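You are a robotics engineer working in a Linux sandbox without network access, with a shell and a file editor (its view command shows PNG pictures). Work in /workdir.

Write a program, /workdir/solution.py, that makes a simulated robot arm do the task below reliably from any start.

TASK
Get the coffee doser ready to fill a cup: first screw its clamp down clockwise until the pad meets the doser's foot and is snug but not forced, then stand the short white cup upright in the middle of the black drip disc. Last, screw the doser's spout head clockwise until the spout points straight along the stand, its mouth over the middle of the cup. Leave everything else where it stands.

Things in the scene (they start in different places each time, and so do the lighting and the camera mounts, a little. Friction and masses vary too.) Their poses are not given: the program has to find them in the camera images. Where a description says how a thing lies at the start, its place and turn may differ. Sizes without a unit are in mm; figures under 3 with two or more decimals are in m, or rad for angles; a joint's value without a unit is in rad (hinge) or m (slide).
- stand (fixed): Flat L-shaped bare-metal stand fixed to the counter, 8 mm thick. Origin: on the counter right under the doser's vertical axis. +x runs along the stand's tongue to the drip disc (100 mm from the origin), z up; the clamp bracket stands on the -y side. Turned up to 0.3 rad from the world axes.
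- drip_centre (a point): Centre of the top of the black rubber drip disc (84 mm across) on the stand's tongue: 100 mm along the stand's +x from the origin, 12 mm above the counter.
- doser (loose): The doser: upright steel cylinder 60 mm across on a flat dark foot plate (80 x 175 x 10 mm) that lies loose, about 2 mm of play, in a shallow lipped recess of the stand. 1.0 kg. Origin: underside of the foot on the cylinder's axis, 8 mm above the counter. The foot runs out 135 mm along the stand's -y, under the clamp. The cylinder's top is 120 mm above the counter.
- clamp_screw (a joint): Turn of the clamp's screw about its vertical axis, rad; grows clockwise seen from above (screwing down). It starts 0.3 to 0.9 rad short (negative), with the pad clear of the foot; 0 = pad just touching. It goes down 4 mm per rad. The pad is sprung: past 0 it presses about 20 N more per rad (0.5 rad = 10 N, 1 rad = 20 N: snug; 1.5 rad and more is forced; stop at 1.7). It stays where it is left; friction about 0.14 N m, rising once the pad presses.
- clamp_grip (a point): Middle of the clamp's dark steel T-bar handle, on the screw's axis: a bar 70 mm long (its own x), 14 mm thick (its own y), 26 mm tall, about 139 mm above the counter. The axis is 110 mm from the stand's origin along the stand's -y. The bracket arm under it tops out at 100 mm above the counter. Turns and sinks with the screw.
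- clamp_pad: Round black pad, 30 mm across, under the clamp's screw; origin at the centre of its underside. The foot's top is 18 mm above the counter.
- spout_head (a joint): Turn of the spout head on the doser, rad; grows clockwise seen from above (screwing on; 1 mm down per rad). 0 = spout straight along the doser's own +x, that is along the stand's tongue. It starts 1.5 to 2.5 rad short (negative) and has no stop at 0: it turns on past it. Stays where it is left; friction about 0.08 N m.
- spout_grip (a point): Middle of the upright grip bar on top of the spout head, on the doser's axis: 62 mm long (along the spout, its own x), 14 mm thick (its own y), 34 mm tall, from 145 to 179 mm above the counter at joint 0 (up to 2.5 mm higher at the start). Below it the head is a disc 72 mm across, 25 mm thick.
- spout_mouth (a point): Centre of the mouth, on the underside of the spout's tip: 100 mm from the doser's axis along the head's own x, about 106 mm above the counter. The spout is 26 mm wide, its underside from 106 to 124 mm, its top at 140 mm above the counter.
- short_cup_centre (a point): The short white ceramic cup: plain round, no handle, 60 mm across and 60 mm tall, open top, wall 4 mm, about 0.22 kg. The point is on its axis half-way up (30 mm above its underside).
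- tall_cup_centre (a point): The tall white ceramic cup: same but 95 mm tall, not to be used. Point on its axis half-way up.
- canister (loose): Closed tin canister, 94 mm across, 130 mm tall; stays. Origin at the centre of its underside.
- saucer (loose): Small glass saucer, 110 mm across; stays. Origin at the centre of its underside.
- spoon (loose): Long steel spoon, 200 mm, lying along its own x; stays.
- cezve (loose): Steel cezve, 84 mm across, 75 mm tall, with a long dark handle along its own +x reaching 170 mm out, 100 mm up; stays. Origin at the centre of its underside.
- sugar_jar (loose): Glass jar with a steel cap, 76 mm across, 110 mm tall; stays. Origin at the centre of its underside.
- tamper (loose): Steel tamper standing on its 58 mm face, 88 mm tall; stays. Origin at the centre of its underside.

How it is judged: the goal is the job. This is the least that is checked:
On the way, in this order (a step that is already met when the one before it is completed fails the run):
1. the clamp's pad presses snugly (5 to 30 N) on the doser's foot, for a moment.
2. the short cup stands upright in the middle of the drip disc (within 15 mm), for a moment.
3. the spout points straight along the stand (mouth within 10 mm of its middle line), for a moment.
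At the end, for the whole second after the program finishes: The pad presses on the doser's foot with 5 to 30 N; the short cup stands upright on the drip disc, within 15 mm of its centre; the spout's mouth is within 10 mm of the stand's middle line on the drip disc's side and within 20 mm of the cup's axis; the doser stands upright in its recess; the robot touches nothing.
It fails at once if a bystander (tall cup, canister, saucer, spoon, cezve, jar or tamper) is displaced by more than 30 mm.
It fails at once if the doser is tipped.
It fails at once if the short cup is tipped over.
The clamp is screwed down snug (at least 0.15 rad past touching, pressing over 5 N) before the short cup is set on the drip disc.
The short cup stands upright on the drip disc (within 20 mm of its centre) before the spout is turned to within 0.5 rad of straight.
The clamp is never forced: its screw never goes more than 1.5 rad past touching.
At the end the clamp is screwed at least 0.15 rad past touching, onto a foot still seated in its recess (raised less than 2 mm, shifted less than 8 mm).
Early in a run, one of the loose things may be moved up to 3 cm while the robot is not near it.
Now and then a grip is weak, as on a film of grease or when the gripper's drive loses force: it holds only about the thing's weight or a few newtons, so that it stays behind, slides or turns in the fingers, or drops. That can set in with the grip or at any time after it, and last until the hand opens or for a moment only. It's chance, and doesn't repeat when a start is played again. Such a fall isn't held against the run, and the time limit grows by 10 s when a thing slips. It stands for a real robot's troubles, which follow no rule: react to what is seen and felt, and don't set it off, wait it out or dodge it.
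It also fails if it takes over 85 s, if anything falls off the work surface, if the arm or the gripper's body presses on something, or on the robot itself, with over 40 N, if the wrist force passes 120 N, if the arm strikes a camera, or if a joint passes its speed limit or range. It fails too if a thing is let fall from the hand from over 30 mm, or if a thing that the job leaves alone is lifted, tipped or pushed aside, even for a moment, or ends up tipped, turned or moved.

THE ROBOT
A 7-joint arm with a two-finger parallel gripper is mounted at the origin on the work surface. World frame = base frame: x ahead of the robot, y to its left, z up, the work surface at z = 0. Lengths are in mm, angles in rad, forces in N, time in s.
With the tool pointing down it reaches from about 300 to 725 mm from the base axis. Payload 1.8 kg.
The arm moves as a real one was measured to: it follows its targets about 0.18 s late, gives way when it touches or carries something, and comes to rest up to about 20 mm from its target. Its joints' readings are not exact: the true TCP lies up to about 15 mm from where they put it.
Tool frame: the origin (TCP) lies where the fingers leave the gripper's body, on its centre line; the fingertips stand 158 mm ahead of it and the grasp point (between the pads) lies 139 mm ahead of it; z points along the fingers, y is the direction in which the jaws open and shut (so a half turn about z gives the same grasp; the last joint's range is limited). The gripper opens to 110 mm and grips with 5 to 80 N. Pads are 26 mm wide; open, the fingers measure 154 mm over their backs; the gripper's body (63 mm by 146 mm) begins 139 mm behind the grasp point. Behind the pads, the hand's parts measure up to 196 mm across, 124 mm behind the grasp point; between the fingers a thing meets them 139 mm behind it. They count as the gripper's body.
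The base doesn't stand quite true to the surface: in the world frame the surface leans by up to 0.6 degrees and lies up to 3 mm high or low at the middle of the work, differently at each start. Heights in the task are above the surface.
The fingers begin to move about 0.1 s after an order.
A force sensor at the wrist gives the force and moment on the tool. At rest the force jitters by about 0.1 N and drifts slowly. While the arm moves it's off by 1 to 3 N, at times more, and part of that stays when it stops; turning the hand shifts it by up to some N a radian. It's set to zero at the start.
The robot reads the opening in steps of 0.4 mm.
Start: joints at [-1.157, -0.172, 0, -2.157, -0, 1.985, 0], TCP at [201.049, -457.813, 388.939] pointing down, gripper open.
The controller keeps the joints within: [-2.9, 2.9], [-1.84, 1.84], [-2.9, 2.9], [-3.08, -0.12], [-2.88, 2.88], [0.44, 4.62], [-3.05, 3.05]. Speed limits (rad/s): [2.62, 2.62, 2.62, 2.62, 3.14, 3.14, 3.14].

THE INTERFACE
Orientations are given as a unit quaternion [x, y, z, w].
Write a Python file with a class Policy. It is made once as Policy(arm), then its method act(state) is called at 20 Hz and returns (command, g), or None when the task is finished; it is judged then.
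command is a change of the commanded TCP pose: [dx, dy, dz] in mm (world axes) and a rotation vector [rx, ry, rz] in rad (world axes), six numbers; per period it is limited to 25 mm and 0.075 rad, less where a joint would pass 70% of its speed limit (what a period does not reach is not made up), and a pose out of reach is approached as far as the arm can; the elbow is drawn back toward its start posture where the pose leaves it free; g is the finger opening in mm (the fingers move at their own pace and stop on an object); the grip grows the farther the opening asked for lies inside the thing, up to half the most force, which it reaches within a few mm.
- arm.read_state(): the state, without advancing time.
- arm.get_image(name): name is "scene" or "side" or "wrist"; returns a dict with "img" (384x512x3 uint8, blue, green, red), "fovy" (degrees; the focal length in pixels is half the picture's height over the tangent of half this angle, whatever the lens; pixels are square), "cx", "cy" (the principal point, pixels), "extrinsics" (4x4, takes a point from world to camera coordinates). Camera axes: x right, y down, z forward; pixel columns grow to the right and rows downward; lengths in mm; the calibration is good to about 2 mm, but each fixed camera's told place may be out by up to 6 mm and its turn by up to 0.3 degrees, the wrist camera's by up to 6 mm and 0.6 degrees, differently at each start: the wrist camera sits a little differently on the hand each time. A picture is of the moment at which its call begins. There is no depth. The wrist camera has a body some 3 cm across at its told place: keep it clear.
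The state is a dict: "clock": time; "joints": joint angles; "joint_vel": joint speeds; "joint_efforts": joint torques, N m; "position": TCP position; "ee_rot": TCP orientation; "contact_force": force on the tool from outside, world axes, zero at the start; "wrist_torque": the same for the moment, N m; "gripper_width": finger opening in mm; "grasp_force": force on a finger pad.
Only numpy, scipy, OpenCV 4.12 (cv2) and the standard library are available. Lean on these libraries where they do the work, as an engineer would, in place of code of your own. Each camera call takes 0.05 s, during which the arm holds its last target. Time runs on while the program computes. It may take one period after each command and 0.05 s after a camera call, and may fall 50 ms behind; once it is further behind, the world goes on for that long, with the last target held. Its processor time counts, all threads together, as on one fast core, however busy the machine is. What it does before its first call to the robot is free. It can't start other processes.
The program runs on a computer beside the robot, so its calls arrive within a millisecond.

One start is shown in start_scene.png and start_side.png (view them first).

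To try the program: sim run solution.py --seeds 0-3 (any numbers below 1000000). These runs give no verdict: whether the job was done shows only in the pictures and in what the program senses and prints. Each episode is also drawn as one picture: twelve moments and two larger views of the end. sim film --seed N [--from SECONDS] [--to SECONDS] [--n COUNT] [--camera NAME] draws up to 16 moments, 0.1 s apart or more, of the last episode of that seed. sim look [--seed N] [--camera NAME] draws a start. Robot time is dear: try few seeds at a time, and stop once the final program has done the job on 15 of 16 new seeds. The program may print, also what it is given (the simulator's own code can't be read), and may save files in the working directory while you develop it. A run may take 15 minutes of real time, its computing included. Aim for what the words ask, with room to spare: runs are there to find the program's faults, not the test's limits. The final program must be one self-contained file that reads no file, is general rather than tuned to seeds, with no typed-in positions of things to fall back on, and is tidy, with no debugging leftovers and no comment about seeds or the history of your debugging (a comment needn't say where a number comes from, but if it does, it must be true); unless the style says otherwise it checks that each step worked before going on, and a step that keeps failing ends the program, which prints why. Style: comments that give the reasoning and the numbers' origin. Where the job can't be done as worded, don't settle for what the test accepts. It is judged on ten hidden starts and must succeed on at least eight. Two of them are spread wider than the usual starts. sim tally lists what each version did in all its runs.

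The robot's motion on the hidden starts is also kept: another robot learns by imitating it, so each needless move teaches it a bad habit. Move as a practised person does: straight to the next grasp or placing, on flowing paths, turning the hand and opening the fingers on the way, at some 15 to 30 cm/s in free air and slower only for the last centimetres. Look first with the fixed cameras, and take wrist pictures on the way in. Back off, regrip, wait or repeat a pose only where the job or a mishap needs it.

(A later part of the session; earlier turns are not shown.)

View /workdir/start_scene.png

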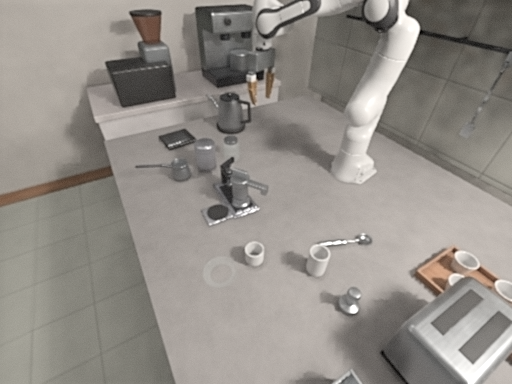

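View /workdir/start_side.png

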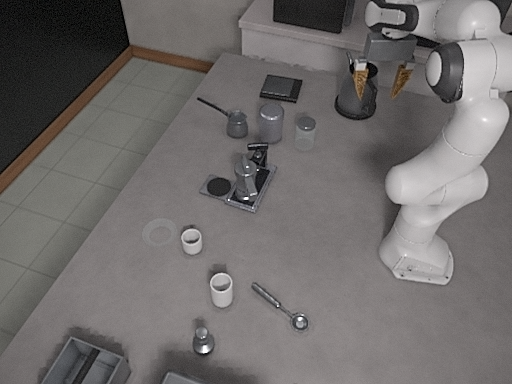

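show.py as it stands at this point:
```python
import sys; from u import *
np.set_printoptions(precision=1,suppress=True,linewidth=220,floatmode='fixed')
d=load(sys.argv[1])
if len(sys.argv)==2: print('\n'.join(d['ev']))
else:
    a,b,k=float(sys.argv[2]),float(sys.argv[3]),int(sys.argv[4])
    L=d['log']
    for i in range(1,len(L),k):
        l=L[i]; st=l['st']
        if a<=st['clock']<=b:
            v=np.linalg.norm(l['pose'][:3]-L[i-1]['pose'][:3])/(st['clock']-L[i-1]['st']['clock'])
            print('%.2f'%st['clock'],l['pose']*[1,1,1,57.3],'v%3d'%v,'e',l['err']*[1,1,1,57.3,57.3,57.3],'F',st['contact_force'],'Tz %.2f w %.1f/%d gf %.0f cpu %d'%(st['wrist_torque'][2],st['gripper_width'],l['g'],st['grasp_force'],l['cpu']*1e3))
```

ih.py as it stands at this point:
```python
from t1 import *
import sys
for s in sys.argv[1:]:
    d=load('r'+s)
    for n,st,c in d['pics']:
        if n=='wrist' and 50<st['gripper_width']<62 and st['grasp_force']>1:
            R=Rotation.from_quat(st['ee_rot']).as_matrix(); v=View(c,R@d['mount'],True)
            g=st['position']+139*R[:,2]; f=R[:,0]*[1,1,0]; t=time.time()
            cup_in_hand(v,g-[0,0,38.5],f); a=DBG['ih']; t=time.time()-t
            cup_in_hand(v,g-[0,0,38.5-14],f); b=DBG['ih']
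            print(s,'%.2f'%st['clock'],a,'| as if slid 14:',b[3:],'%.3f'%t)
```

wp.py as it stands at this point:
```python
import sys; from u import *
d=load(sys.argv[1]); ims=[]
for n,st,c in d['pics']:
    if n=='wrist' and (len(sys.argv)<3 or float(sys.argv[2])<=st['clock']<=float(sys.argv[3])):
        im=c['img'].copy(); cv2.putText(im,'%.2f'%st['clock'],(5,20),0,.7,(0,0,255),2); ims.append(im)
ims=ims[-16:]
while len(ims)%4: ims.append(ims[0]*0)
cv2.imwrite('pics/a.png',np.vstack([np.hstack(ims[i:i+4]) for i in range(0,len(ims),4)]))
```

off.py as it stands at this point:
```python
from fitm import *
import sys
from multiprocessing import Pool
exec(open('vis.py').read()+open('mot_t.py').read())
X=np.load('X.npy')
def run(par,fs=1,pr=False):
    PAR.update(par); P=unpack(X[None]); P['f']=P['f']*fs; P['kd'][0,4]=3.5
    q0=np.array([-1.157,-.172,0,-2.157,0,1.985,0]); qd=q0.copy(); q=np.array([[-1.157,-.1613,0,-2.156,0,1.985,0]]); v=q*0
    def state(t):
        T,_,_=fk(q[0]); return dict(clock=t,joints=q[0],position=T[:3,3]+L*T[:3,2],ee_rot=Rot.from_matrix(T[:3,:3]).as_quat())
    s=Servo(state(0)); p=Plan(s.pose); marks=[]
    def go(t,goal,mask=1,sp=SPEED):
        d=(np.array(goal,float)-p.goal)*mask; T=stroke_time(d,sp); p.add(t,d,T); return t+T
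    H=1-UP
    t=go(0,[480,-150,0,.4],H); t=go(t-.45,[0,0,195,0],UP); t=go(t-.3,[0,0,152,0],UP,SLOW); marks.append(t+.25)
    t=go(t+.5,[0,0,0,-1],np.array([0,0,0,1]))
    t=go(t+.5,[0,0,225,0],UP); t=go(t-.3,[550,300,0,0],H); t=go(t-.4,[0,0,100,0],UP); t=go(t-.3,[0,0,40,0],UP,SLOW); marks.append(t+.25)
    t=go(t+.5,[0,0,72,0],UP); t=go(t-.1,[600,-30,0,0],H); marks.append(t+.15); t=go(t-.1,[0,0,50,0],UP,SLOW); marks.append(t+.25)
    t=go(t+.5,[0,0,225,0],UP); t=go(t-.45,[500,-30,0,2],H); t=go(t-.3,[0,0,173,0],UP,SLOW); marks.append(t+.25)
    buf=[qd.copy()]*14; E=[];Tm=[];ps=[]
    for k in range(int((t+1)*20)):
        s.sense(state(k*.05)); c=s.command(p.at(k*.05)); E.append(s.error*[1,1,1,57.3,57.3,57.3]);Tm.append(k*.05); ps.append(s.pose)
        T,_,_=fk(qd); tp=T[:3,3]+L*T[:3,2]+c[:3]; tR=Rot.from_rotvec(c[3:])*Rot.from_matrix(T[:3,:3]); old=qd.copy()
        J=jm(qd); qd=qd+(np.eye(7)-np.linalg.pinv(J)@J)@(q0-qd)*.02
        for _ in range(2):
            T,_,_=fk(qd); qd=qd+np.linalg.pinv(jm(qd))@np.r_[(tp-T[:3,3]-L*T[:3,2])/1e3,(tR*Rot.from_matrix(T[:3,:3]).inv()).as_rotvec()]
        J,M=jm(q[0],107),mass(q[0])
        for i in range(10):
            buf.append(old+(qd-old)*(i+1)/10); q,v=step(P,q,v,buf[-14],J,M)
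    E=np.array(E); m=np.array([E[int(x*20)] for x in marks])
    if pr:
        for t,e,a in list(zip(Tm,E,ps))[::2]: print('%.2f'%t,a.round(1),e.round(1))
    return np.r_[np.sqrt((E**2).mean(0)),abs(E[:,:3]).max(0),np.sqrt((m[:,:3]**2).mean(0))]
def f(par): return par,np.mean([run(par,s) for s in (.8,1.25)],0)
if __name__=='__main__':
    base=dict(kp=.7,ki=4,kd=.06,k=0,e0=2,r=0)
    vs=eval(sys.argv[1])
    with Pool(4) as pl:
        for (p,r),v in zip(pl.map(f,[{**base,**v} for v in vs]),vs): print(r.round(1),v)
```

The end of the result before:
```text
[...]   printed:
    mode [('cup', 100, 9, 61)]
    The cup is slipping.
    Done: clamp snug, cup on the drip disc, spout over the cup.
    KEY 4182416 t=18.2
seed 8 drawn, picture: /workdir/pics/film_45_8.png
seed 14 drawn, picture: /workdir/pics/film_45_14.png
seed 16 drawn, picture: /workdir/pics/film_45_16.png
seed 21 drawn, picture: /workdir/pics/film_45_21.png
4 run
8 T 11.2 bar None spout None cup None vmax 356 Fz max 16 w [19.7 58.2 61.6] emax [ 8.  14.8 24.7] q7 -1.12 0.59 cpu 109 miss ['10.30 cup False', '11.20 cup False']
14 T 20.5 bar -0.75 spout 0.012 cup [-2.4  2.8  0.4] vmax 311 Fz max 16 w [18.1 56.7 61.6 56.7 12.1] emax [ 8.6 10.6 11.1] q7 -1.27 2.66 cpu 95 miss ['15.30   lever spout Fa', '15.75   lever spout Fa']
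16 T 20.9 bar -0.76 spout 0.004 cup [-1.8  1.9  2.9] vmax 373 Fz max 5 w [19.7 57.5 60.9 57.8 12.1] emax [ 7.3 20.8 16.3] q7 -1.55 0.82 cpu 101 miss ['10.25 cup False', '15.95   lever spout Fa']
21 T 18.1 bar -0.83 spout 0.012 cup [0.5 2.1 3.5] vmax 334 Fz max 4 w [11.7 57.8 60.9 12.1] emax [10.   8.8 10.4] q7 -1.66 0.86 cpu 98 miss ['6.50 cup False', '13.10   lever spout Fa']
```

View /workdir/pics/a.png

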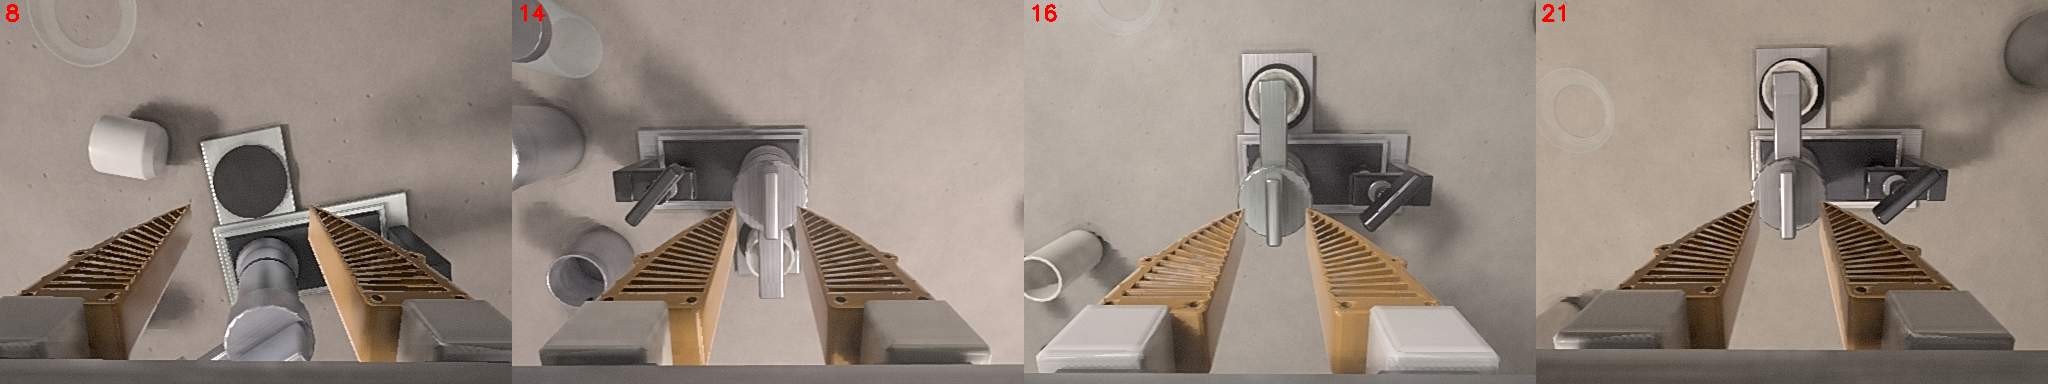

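```bash
cd /workdir; python3 show.py r8 8.2 10.3 1 | cut -c1-150; python3 show.py r8 | grep -v cup | head -12;python3 show.py r8 2.4 4 2; python3 show.py r16 | head -9;python3 show.py r16 2.4 4 2; python3 ih.py 8;  python3 wp.py r8 8 12
```

View /workdir/pics/a.png

```text
8.20 [681.8 246.2  56.0  -2.0] v115 e [-2.2  1.3 -5.7  0.4  0.1 -0.4] F [ 3.7 -0.8  0.6] Tz -0.04 w 86.2/86 gf 0 cpu 0
8.25 [680.5 246.5  50.4  -1.9] v114 e [-0.8  0.9 -4.0  0.5  0.0 -0.5] F [ 3.7  0.0 -0.5] Tz -0.06 w 86.2/86 gf 0 cpu 0
8.30 [680.0 246.6  45.3  -1.8] v102 e [-0.3  0.9 -2.2  0.5  0.0 -0.6] F [ 4.6  0.3 -0.2] Tz -0.03 w 86.2/86 gf 0 cpu 0
8.35 [680.1 246.4  41.3  -1.9] v 81 e [-0.4  1.1 -0.6  0.5  0.0 -0.5] F [ 4.6  0.7 -1.1] Tz -0.05 w 86.2/45 gf 0 cpu 1
8.40 [680.4 246.0  38.5  -2.0] v 56 e [-0.7  1.5  0.4  0.4  0.0 -0.4] F [ 4.8  0.2 -1.1] Tz -0.05 w 86.2/45 gf 0 cpu 6
8.45 [680.7 245.5  37.1  -2.2] v 30 e [-1.0  2.0  1.1  0.4  0.0 -0.2] F [ 4.4  0.3 -0.9] Tz -0.06 w 86.2/45 gf 0 cpu 0
8.50 [680.9 244.8  36.8  -2.4] v 14 e [-1.2  2.6  1.3  0.3 -0.0 -0.0] F [ 4.0 -0.0 -0.4] Tz -0.05 w 76.7/45 gf 0 cpu 1
8.55 [681.3 245.0  37.0  -2.5] v 11 e [-1.7  2.4  1.1  0.2  0.0  0.1] F [ 4.6 -1.5  1.0] Tz -0.03 w 60.1/45 gf 40 cpu 2
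8.60 [681.5 244.8  37.0  -2.6] v  6 e [-1.9  2.6  1.1  0.1  0.0  0.2] F [ 3.8 -0.2  1.7] Tz -0.07 w 58.2/45 gf 40 cpu 0
8.65 [681.5 244.8  37.0  -2.6] v  0 e [-1.9  2.6  1.1  0.1  0.0  0.2] F [ 3.9 -0.2  1.1] Tz -0.05 w 58.2/45 gf 40 cpu 0
8.70 [681.5 244.8  37.0  -2.5] v  0 e [-1.8  2.6  1.1  0.1  0.0  0.1] F [ 4.2 -0.3  1.0] Tz -0.03 w 58.2/45 gf 40 cpu 0
8.75 [681.5 244.9  37.0  -2.5] v  0 e [-1.8  2.6  1.1  0.2  0.0  0.1] F [ 4.3 -0.2  0.7] Tz -0.05 w 58.2/45 gf 40 cpu 2
8.80 [681.5 244.9  37.0  -2.5] v  0 e [-1.8  2.6  1.1  0.2  0.0  0.1] F [ 4.4 -0.4  0.3] Tz -0.04 w 58.2/45 gf 40 cpu 0
8.85 [681.5 244.9  37.1  -2.5] v  1 e [-1.8  2.5  1.0  0.2  0.0  0.1] F [ 4.7 -0.4 -0.9] Tz -0.05 w 58.2/45 gf 40 cpu 0
8.90 [681.4 245.2  37.2  -2.5] v  6 e [-1.7  2.3  0.9  0.1  0.0  0.1] F [ 4.7  0.1 -2.3] Tz -0.06 w 58.2/45 gf 40 cpu 0
8.95 [681.3 245.8  37.6  -2.5] v 14 e [-1.6  1.7  1.4  0.0  0.0  0.1] F [ 4.9 -0.3 -2.6] Tz -0.05 w 58.2/45 gf 40 cpu 1
9.00 [681.5 246.5  38.7  -2.5] v 27 e [-1.8  0.9  2.8 -0.1  0.1  0.1] F [ 4.6 -0.4 -2.7] Tz -0.05 w 58.2/45 gf 40 cpu 1
9.05 [682.1 247.4  40.9  -2.4] v 48 e [-2.4  0.1  4.6 -0.1  0.2  0.0] F [ 4.5  0.1 -2.8] Tz -0.04 w 58.2/45 gf 40 cpu 1
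9.10 [683.2 248.2  44.3  -2.4] v 73 e [-3.5 -0.7  6.1 -0.2  0.5  0.0] F [ 4.1 -0.5 -2.6] Tz -0.04 w 58.2/45 gf 40 cpu 0
9.15 [684.5 248.7  48.9  -2.4] v 95 e [-4.8 -1.3  6.8 -0.3  0.7  0.0] F [ 4.8  0.2 -2.5] Tz -0.05 w 58.2/45 gf 40 cpu 1
9.20 [684.9 248.5  54.4  -2.4] v110 e [-5.3 -1.1  6.4 -0.3  0.9  0.0] F [ 4.3  0.7 -2.9] Tz -0.04 w 58.2/45 gf 40 cpu 0
9.30 [683.8 244.5  66.3  -2.3] v125 e [-5.5 -0.5  2.1 -0.2  0.7 -0.1] F [ 4.9  1.4 -0.6] Tz -0.05 w 58.2/45 gf 40 cpu 31
9.35 [683.1 240.6  71.2  -2.3] v126 e [-6.5 -1.1 -1.4 -0.1  0.7 -0.1] F [ 4.9  0.9 -0.8] Tz -0.05 w 58.2/45 gf 40 cpu 1
9.40 [682.3 235.9  74.7  -2.3] v118 e [-7.9 -2.4 -4.7  0.0  0.7 -0.1] F [ 6.9  1.5 -0.2] Tz -0.09 w 58.2/45 gf 40 cpu 2
9.45 [679.4 229.4  76.1  -2.3] v144 e [-7.8 -3.4 -6.1  0.2  0.4 -0.1] F [ 4.7  2.0 -1.1] Tz -0.05 w 58.2/45 gf 40 cpu 0
9.50 [674.4 220.6  75.2  -2.2] v204 e [-6.2 -3.6 -5.2  0.3  0.0 -0.2] F [ 3.8  4.0 -0.4] Tz -0.05 w 58.2/45 gf 40 cpu 0
9.60 [664.2 196.7  69.2  -2.2] v266 e [-2.7  0.3  0.8  0.3 -0.6 -0.2] F [ 4.4  2.1 -0.9] Tz -0.04 w 58.2/61 gf 40 cpu 43
9.65 [660.0 182.8  66.0  -2.2] v298 e [-2.0  2.9  4.0  0.2 -0.7 -0.2] F [ 4.0 -1.2 -2.7] Tz -0.05 w 58.2/61 gf 40 cpu 0
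9.70 [656.2 168.9  63.8  -2.4] v291 e [-1.9  5.1  6.2  0.2 -0.7 -0.0] F [ 3.5 -1.4 -3.1] Tz -0.05 w 58.2/61 gf 40 cpu 0
9.75 [652.7 155.8  63.1  -2.5] v270 e [-2.5  6.1  6.9  0.2 -0.6  0.1] F [ 5.8 -0.3 -2.3] Tz -0.04 w 60.5/61 gf 40 cpu 0
9.80 [648.5 143.4  64.2  -2.5] v262 e [-2.4  7.9  5.8  0.2 -0.6  0.1] F [ 5.3 -0.8 -1.0] Tz -0.03 w 61.2/61 gf 40 cpu 0
9.85 [643.9 132.0  67.0  -2.5] v252 e [-1.7  9.0  3.0  0.2 -0.5  0.1] F [ 5.4  0.3 -1.0] Tz -0.08 w 61.2/61 gf 40 cpu 0
9.90 [639.1 122.2  70.9  -2.5] v230 e [-2.7  4.2 -0.8 -0.0 -0.4  0.1] F [5.5 4.6 5.0] Tz -0.16 w 61.6/61 gf 40 cpu 0
9.95 [635.7 117.1  76.5  -2.5] v165 e [-4.3 -3.2 -6.2 -0.6  0.1  0.1] F [6.1 2.9 3.5] Tz -0.09 w 61.6/61 gf 40 cpu 0
10.00 [631.3 111.0  81.2  -2.5] v178 e [ -4.3  -8.0 -10.9  -0.8   0.4   0.1] F [5.2 3.2 4.0] Tz -0.07 w 61.6/61 gf 40 cpu 1
10.05 [626.6 104.5  84.5  -2.4] v173 e [ -3.4 -11.3 -14.1  -0.8   0.6   0.0] F [5.2 6.7 9.2] Tz -0.08 w 61.6/61 gf 40 cpu 0
10.10 [622.9  98.2  87.4  -2.4] v157 e [ -3.0 -13.7 -17.0  -0.8   0.9   0.0] F [ 4.6  7.3 13.1] Tz -0.05 w 61.6/86 gf 7 cpu 1
10.15 [619.9  92.0  89.9  -2.4] v145 e [ -2.9 -14.8 -19.5  -0.8   1.2  -0.0] F [ 4.1  6.7 15.6] Tz -0.02 w 61.6/86 gf 7 cpu 1
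10.20 [617.8  85.6  92.0  -2.4] v141 e [ -3.0 -14.3 -21.9  -0.8   1.3  -0.0] F [ 4.5  5.4 15.6] Tz -0.04 w 61.6/86 gf 8 cpu 1
10.25 [616.0  78.5  94.1  -2.5] v151 e [ -2.8 -11.5 -24.7  -0.7   1.4   0.1] F [5.7 1.7 6.5] Tz -0.05 w 70.7/86 gf 2 cpu 1
2.20 stand True [510.34  46.86  -1.28] [ 8.95 -0.05 -0.18] 0.901 223 hand [ 435.7  -157.05  246.32    0.27]
2.20   lever spout True 2.0 -> 2.012 [1278.87  186.05    0.5 ]
2.20   lever clamp True 0.6 -> 0.84 [3132.55  184.53    1.  ]
2.75 stand True [511.13  47.53  -1.6 ] [ 8.95 -0.07 -0.01] 0.949 253 hand [507.74 -82.52 237.85   0.84]
2.75   lever spout True 2.012 -> 2.02 [5260.8   241.03    1.  ]
2.75   lever clamp True 0.84 -> 0.84 [2679.54  164.92    1.  ]
5.55 stand True [509.88  50.07  -1.16] [ 9.06 -0.   -0.17] 0.995 221 hand [525.67 -57.29 146.85  -0.69]
5.55   lever clamp True -0.784 -> -0.778 [1718.38  371.52    0.78]
5.55 carry (array([-0.04, -0.04]), array([ 0., -0.,  0.,  0.]), np.float64(133.8517940226077), np.float64(43.460588222371115), np.float64(33.96365555129796)) [676.1  243.19  -1.6 ] [430.06 272.77  -1.6 ] []
8.40 carry (array([-0.04, -0.04]), array([ 0., -0.,  0.,  0.]), np.float64(139.32889999076374), np.float64(43.460588222371115), np.float64(33.96365555129796)) [679.68 247.45  -0.89] [430.06 272.77  -1.6 ] []
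9.55 stand True [508.29  48.41  -0.57] [ 9.03 -0.02 -0.02] 0.94 67 hand [669.06 209.54  72.6   -0.04]
2.45 [ 474.6 -115.4  242.8   28.4] v199 e [ 1.7  2.2  2.2 -0.3  0.3 -0.0] F [ 6.5  1.7 -1.1] Tz -0.04 w 43.8/44 gf 0 cpu 1
2.55 [ 487.8 -101.7  242.5   35.8] v184 e [-0.8 -0.3  2.4 -0.6  0.4 -1.6] F [ 6.4  2.4 -0.7] Tz -0.03 w 43.8/44 gf 0 cpu 1
2.65 [499.3 -91.9 242.7  42.2] v139 e [-2.0 -2.2  2.1 -0.4  0.4  0.1] F [ 6.7  2.1 -0.2] Tz -0.03 w 43.8/44 gf 0 cpu 0
2.80 [511.7 -78.1 232.4  50.6] v149 e [ 4.0  2.4  0.1 -0.2  0.0  2.5] F [7.5 2.7 1.5] Tz -0.01 w 43.8/44 gf 0 cpu 53
2.90 [519.3 -71.4 217.9  54.5] v177 e [ 2.7  3.6 -3.3 -0.3 -0.1  0.9] F [5.3 3.4 0.3] Tz -0.03 w 43.8/44 gf 0 cpu 0
3.00 [528.4 -67.2 198.9  56.5] v231 e [-2.9  3.7 -6.2 -0.2  0.1  0.1] F [6.9 2.5 0.5] Tz -0.00 w 43.8/44 gf 0 cpu 0
3.10 [532.5 -62.2 175.1  57.4] v246 e [-5.2  0.7 -1.8 -0.3 -0.1 -0.3] F [ 7.4  2.2 -0.2] Tz -0.03 w 43.8/44 gf 0 cpu 0
3.20 [529.3 -58.5 156.6  57.8] v164 e [-1.3 -2.5  7.8 -0.6 -0.9 -0.7] F [ 7.0  5.0 -3.0] Tz -0.01 w 43.8/0 gf 0 cpu 0
3.30 [527.0 -59.3 151.2  57.9] v 31 e [ 1.2 -1.6 11.2 -0.6 -1.3 -0.8] F [ 5.8  3.8 -1.7] Tz 0.00 w 34.8/0 gf 0 cpu 0
3.40 [526.2 -59.5 151.7  57.7] v  7 e [ 2.0 -1.4 10.7 -0.6 -1.3 -0.7] F [ 6.6  4.0 -4.2] Tz -0.08 w 19.7/0 gf 40 cpu 0
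3.50 [526.2 -59.6 151.7  57.7] v  0 e [ 2.0 -1.4 10.7 -0.6 -1.3 -0.6] F [ 6.1  4.7 -3.6] Tz -0.04 w 19.7/0 gf 40 cpu 1
3.60 [526.2 -59.5 151.7  57.5] v  0 e [ 2.0 -1.4 10.7 -0.6 -1.3 -0.4] F [ 6.2  4.8 -3.4] Tz 0.01 w 19.7/0 gf 40 cpu 0
3.70 [526.2 -59.5 151.7  56.7] v  0 e [ 2.0 -1.4 10.7 -0.5 -1.3  0.3] F [ 6.0  4.6 -3.2] Tz 0.14 w 19.7/0 gf 40 cpu 0
3.80 [526.2 -59.4 151.6  55.0] v  1 e [ 2.1 -1.5 10.7 -0.5 -1.3  0.5] F [ 6.4  4.5 -4.2] Tz 0.16 w 19.7/0 gf 40 cpu 0
3.90 [526.0 -59.4 151.5  52.3] v  2 e [ 2.2 -1.6 10.6 -0.5 -1.3  0.4] F [ 7.3  4.0 -5.3] Tz 0.13 w 19.7/0 gf 40 cpu 0
4.00 [525.8 -59.2 151.2  48.2] v  3 e [ 2.4 -1.7 10.6 -0.5 -1.3  0.5] F [ 6.6  3.8 -5.4] Tz 0.16 w 19.7/0 gf 40 cpu 0
2.20 stand True [546.07  28.95   2.56] [-6.12 -0.62 -0.54] 0.935 231 hand [ 443.62 -162.62  246.52    0.06]
2.20   lever spout True 2.0 -> 1.692 [597.92  88.25   0.31]
2.20   lever clamp True 0.6 -> 0.872 [2709.24   75.57    1.  ]
2.75 stand True [547.32  29.3    2.4 ] [-5.98 -0.11  0.06] 0.961 258 hand [516.79 -95.19 241.02   0.6 ]
2.75   lever spout True 1.692 -> 1.692 [4591.96   27.16    1.  ]
2.75   lever clamp True 0.872 -> 0.88 [3027.39  171.      1.  ]
5.60 stand True [546.82  32.77   3.11] [-5.83 -0.12 -0.04] 0.987 224 hand [532.24 -73.97 150.9   -0.95]
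5.60   lever clamp True -0.788 -> -0.75 [2304.23  147.97    1.  ]
5.60 carry (array([-0.3, -0.3]), array([ 0., -0.,  0.,  0.]), np.float64(38.809071447515166), np.float64(32.45953606319088), np.float64(33.91081564028215)) [649.81 228.91   2.31] [467.24 321.85   2.31] [array([439.81, 438.91])]
2.45 [ 483.7 -120.5  242.6   14.5] v207 e [ 1.0  1.6  2.5 -0.5  0.4 -0.4] F [ 1.5  2.6 -0.8] Tz 0.01 w 43.8/44 gf 0 cpu 0
2.55 [ 497.9 -108.7  243.7   21.8] v176 e [-1.3  1.4  2.1 -0.4  0.6 -1.9] F [2.5 4.4 0.6] Tz 0.05 w 43.8/44 gf 0 cpu 0
2.65 [ 509.6 -101.6  245.1   28.2] v123 e [-3.7 -0.5  2.1 -0.2  0.8  0.0] F [2.1 3.1 1.2] Tz 0.03 w 43.8/44 gf 0 cpu 0
2.80 [518.2 -91.8 235.8  37.3] v115 e [ 3.2  0.0  0.8 -0.3 -0.0  2.9] F [3.2 5.0 0.5] Tz 0.06 w 43.8/44 gf 0 cpu 57
2.90 [521.8 -87.1 221.5  41.0] v158 e [ 6.3  2.8 -3.1 -0.4 -0.7  1.5] F [2.3 4.5 0.2] Tz 0.05 w 43.8/44 gf 0 cpu 0
3.00 [533.4 -84.7 203.4  43.5] v238 e [-1.8  4.4 -6.8 -0.1 -0.0 -0.1] F [2.2 3.4 0.5] Tz 0.05 w 43.8/44 gf 0 cpu 0
3.10 [540.4 -79.7 180.3  44.5] v246 e [-6.7  0.7 -2.6 -0.3  0.1 -0.5] F [ 3.2  4.9 -0.3] Tz 0.08 w 43.8/44 gf 0 cpu 0
3.20 [536.0 -76.0 161.3  44.8] v175 e [-0.4 -3.6  7.4 -0.7 -1.1 -0.5] F [ 1.1  4.3 -1.2] Tz 0.08 w 43.8/0 gf 0 cpu 0
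3.30 [532.9 -78.2 155.3  44.8] v 46 e [ 3.2 -1.5 11.4 -0.6 -1.6 -0.4] F [ 1.6  4.0 -1.4] Tz 0.06 w 34.8/0 gf 0 cpu 0
3.40 [531.8 -78.4 155.7  44.7] v  5 e [ 4.3 -1.4 11.0 -0.7 -1.7 -0.3] F [ 2.3  4.5 -4.1] Tz 0.00 w 19.7/0 gf 40 cpu 0
3.50 [531.8 -78.4 155.7  44.7] v  0 e [ 4.2 -1.4 11.0 -0.7 -1.7 -0.3] F [ 1.8  5.1 -2.9] Tz -0.01 w 19.7/0 gf 40 cpu 0
3.60 [531.8 -78.4 155.7  44.7] v  0 e [ 4.2 -1.3 11.0 -0.6 -1.7 -0.3] F [ 1.9  5.5 -3.1] Tz -0.01 w 19.7/0 gf 40 cpu 0
3.70 [531.8 -78.4 155.7  44.4] v  0 e [ 4.2 -1.3 11.0 -0.6 -1.7 -0.1] F [ 1.5  5.7 -2.7] Tz 0.06 w 19.7/0 gf 40 cpu 0
3.80 [531.8 -78.3 155.7  42.9] v  1 e [ 4.2 -1.5 10.9 -0.6 -1.7  0.1] F [ 0.8  5.3 -2.4] Tz 0.23 w 19.7/0 gf 40 cpu 0
3.90 [531.7 -78.1 155.5  40.1] v  3 e [ 4.4 -1.6 10.8 -0.6 -1.7  0.0] F [ 0.6  5.6 -2.2] Tz 0.22 w 19.7/0 gf 40 cpu 0
4.00 [531.5 -77.9 155.3  36.0] v  4 e [ 4.6 -1.9 10.8 -0.5 -1.7  0.2] F [ 0.3  5.0 -3.2] Tz 0.23 w 19.7/0 gf 40 cpu 1
8 9.25 [39.64 -4.   -4.   34.23 -9.   12.    0.86] | as if slid 14: [38.75 -5.   12.    1.24] 0.033
8 9.55 [35.04 -5.   -2.   35.24 -9.   12.    1.01] | as if slid 14: [35.24 -9.   26.    1.2 ] 0.034
```

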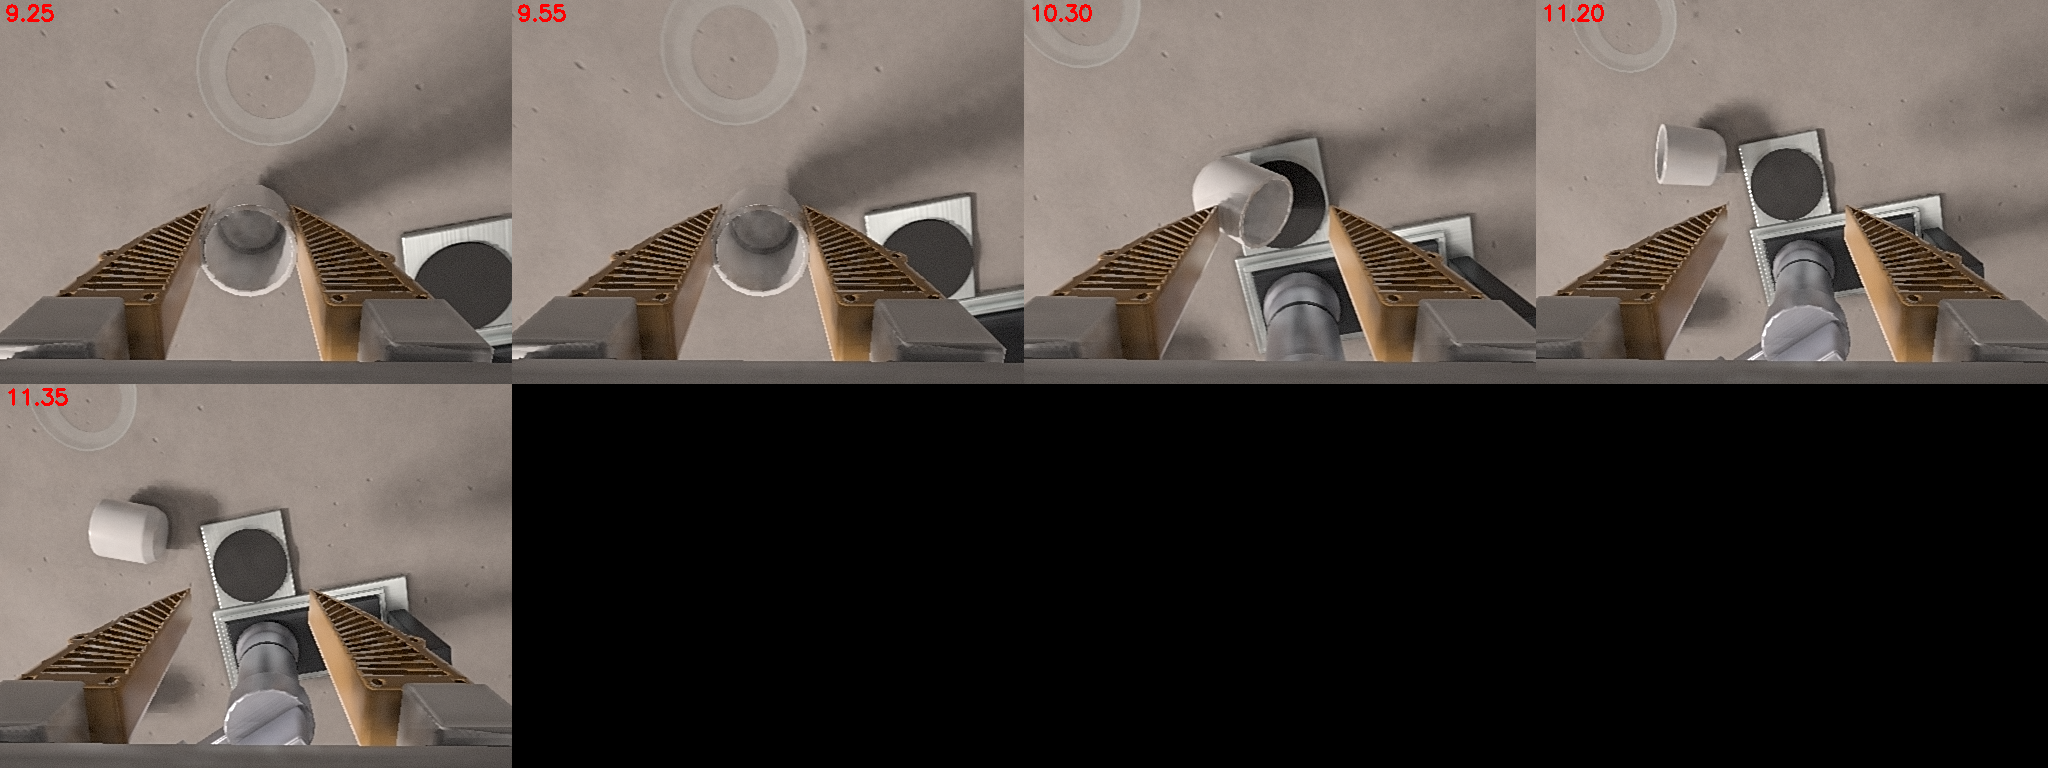

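```bash
cd /workdir; export OMP_NUM_THREADS=1; python3 - <<'E'
s=open('off.py').read()
a=s.index("    def go("); b=s.index("    buf=[qd")
s=s[:a]+'''    def st(d,sp):
        l=np.linalg.norm(d[:3]); return max(1.5*l/sp,1.5*abs(d[3])/SPIN,min(np.sqrt(6*l/PAR['acc']),PAR['cap']),.25)
    def go(t,goal,mask=1,sp=SPEED):
        d=(np.array(goal,float)-p.goal)*mask; T=st(d,sp); p.add(t,d,T); return t+T
    H=1-UP; ov=PAR['ov']; S=PAR['slow']
    t=go(0,[520,-80,0,.8],H); t=go(t-.5,[0,0,193,0],UP,250); t=go(t-ov,[0,0,162,0],UP,S); marks.append(t)
    t=go(t+.5,[0,0,0,-1],np.array([0,0,0,1]))
    t=go(t+.5,[0,0,225,0],UP,250); t=go(t-.3,[550,300,0,0],H); t=go(t-.4,[0,0,100,0],UP,250); t=go(t-ov,[0,0,40,0],UP,S); marks.append(t)
    t=go(t+.5,[0,0,73,0],UP); t=go(t-.2,[600,-30,0,0],H,200); t=go(t-.2,[0,0,50,0],UP,45); marks.append(t)
    t=go(t+.5,[0,0,225,0],UP,250); t=go(t-.45,[500,-30,0,2],H); t=go(t-ov,[0,0,175,0],UP,S); marks.append(t)
'''+s[b:]
s=s.replace("    return np.r_[np.sqrt((E**2).mean(0)),abs(E[:,:3]).max(0),np.sqrt((m[:,:3]**2).mean(0))]","    return np.r_[t,abs(E[:,:3]).max(0),[E[int(x*20)+4:int(x*20)+12,2].max() for x in marks],[np.linalg.norm(E[int(x*20)+8,:2]) for x in marks]]")
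s=s.replace("e0=2,r=0)","e0=2,r=0,acc=1200,cap=2,ov=.35,slow=100)")
open('off.py','w').write(s)
E
python3 off.py "[{},dict(ov=.2),dict(acc=450,cap=.85),dict(acc=450,cap=.85,ov=.25),dict(acc=450,cap=.85,ov=.45),dict(acc=300,cap=.9),dict(acc=300,cap=.9,ov=.45),dict(acc=450,cap=.85,kd=.1),dict(acc=450,cap=.85,kd=.1,kp=.5),dict(acc=450,cap=.85,kd=.12,kp=.8),dict(acc=450,cap=.85,kd=.1,ki=3),dict(acc=300,cap=.9,ov=.45,kd=.1)]"
```

```text
[16.4  9.4  4.4  9.4  8.8  2.6  0.7  4.   3.1  0.6  1.7  3.3] {}
[16.8  9.4  4.3  8.5  3.5  4.3  0.7  4.   2.8  1.3  1.7  3.1] {'ov': 0.2}
[17.5  9.4  3.9  8.   0.1  2.7  0.7  3.7  0.5  0.3  1.6  3.1] {'acc': 450, 'cap': 0.85}
[17.8  9.4  3.8  8.   1.2  3.7  0.7  3.5  0.6  0.8  1.6  3. ] {'acc': 450, 'cap': 0.85, 'ov': 0.25}
[17.2  9.4  4.5  8.   2.1  1.1  0.8  3.6  1.1  0.7  1.7  3.1] {'acc': 450, 'cap': 0.85, 'ov': 0.45}
[18.1  9.4  4.   8.1  1.   2.6  0.7  3.1  0.3  0.1  1.6  2.8] {'acc': 300, 'cap': 0.9}
[17.8  9.4  4.2  8.1  0.1  1.3  0.7  3.3  0.3  0.5  1.6  2.9] {'acc': 300, 'cap': 0.9, 'ov': 0.45}
[17.5  9.4  4.4  7.6  0.6  2.1  1.   2.5  0.6  0.6  2.   2.5] {'acc': 450, 'cap': 0.85, 'kd': 0.1}
[17.5  9.9  4.2  7.7  1.   1.9  1.2  2.6  0.6  0.8  2.2  3. ] {'acc': 450, 'cap': 0.85, 'kd': 0.1, 'kp': 0.5}
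[17.5  9.   4.7  7.5  0.8  2.2  1.   2.1  1.2  0.7  2.2  2.2] {'acc': 450, 'cap': 0.85, 'kd': 0.12, 'kp': 0.8}
[17.5  9.8  4.3  8.4  0.5  1.9  0.8  1.6  1.6  0.3  2.8  2.7] {'acc': 450, 'cap': 0.85, 'kd': 0.1, 'ki': 3}
[17.8  9.4  4.3  7.7  0.6  1.3  1.   2.3  0.3  0.3  2.   2.5] {'acc': 300, 'cap': 0.9, 'ov': 0.45, 'kd': 0.1}
```

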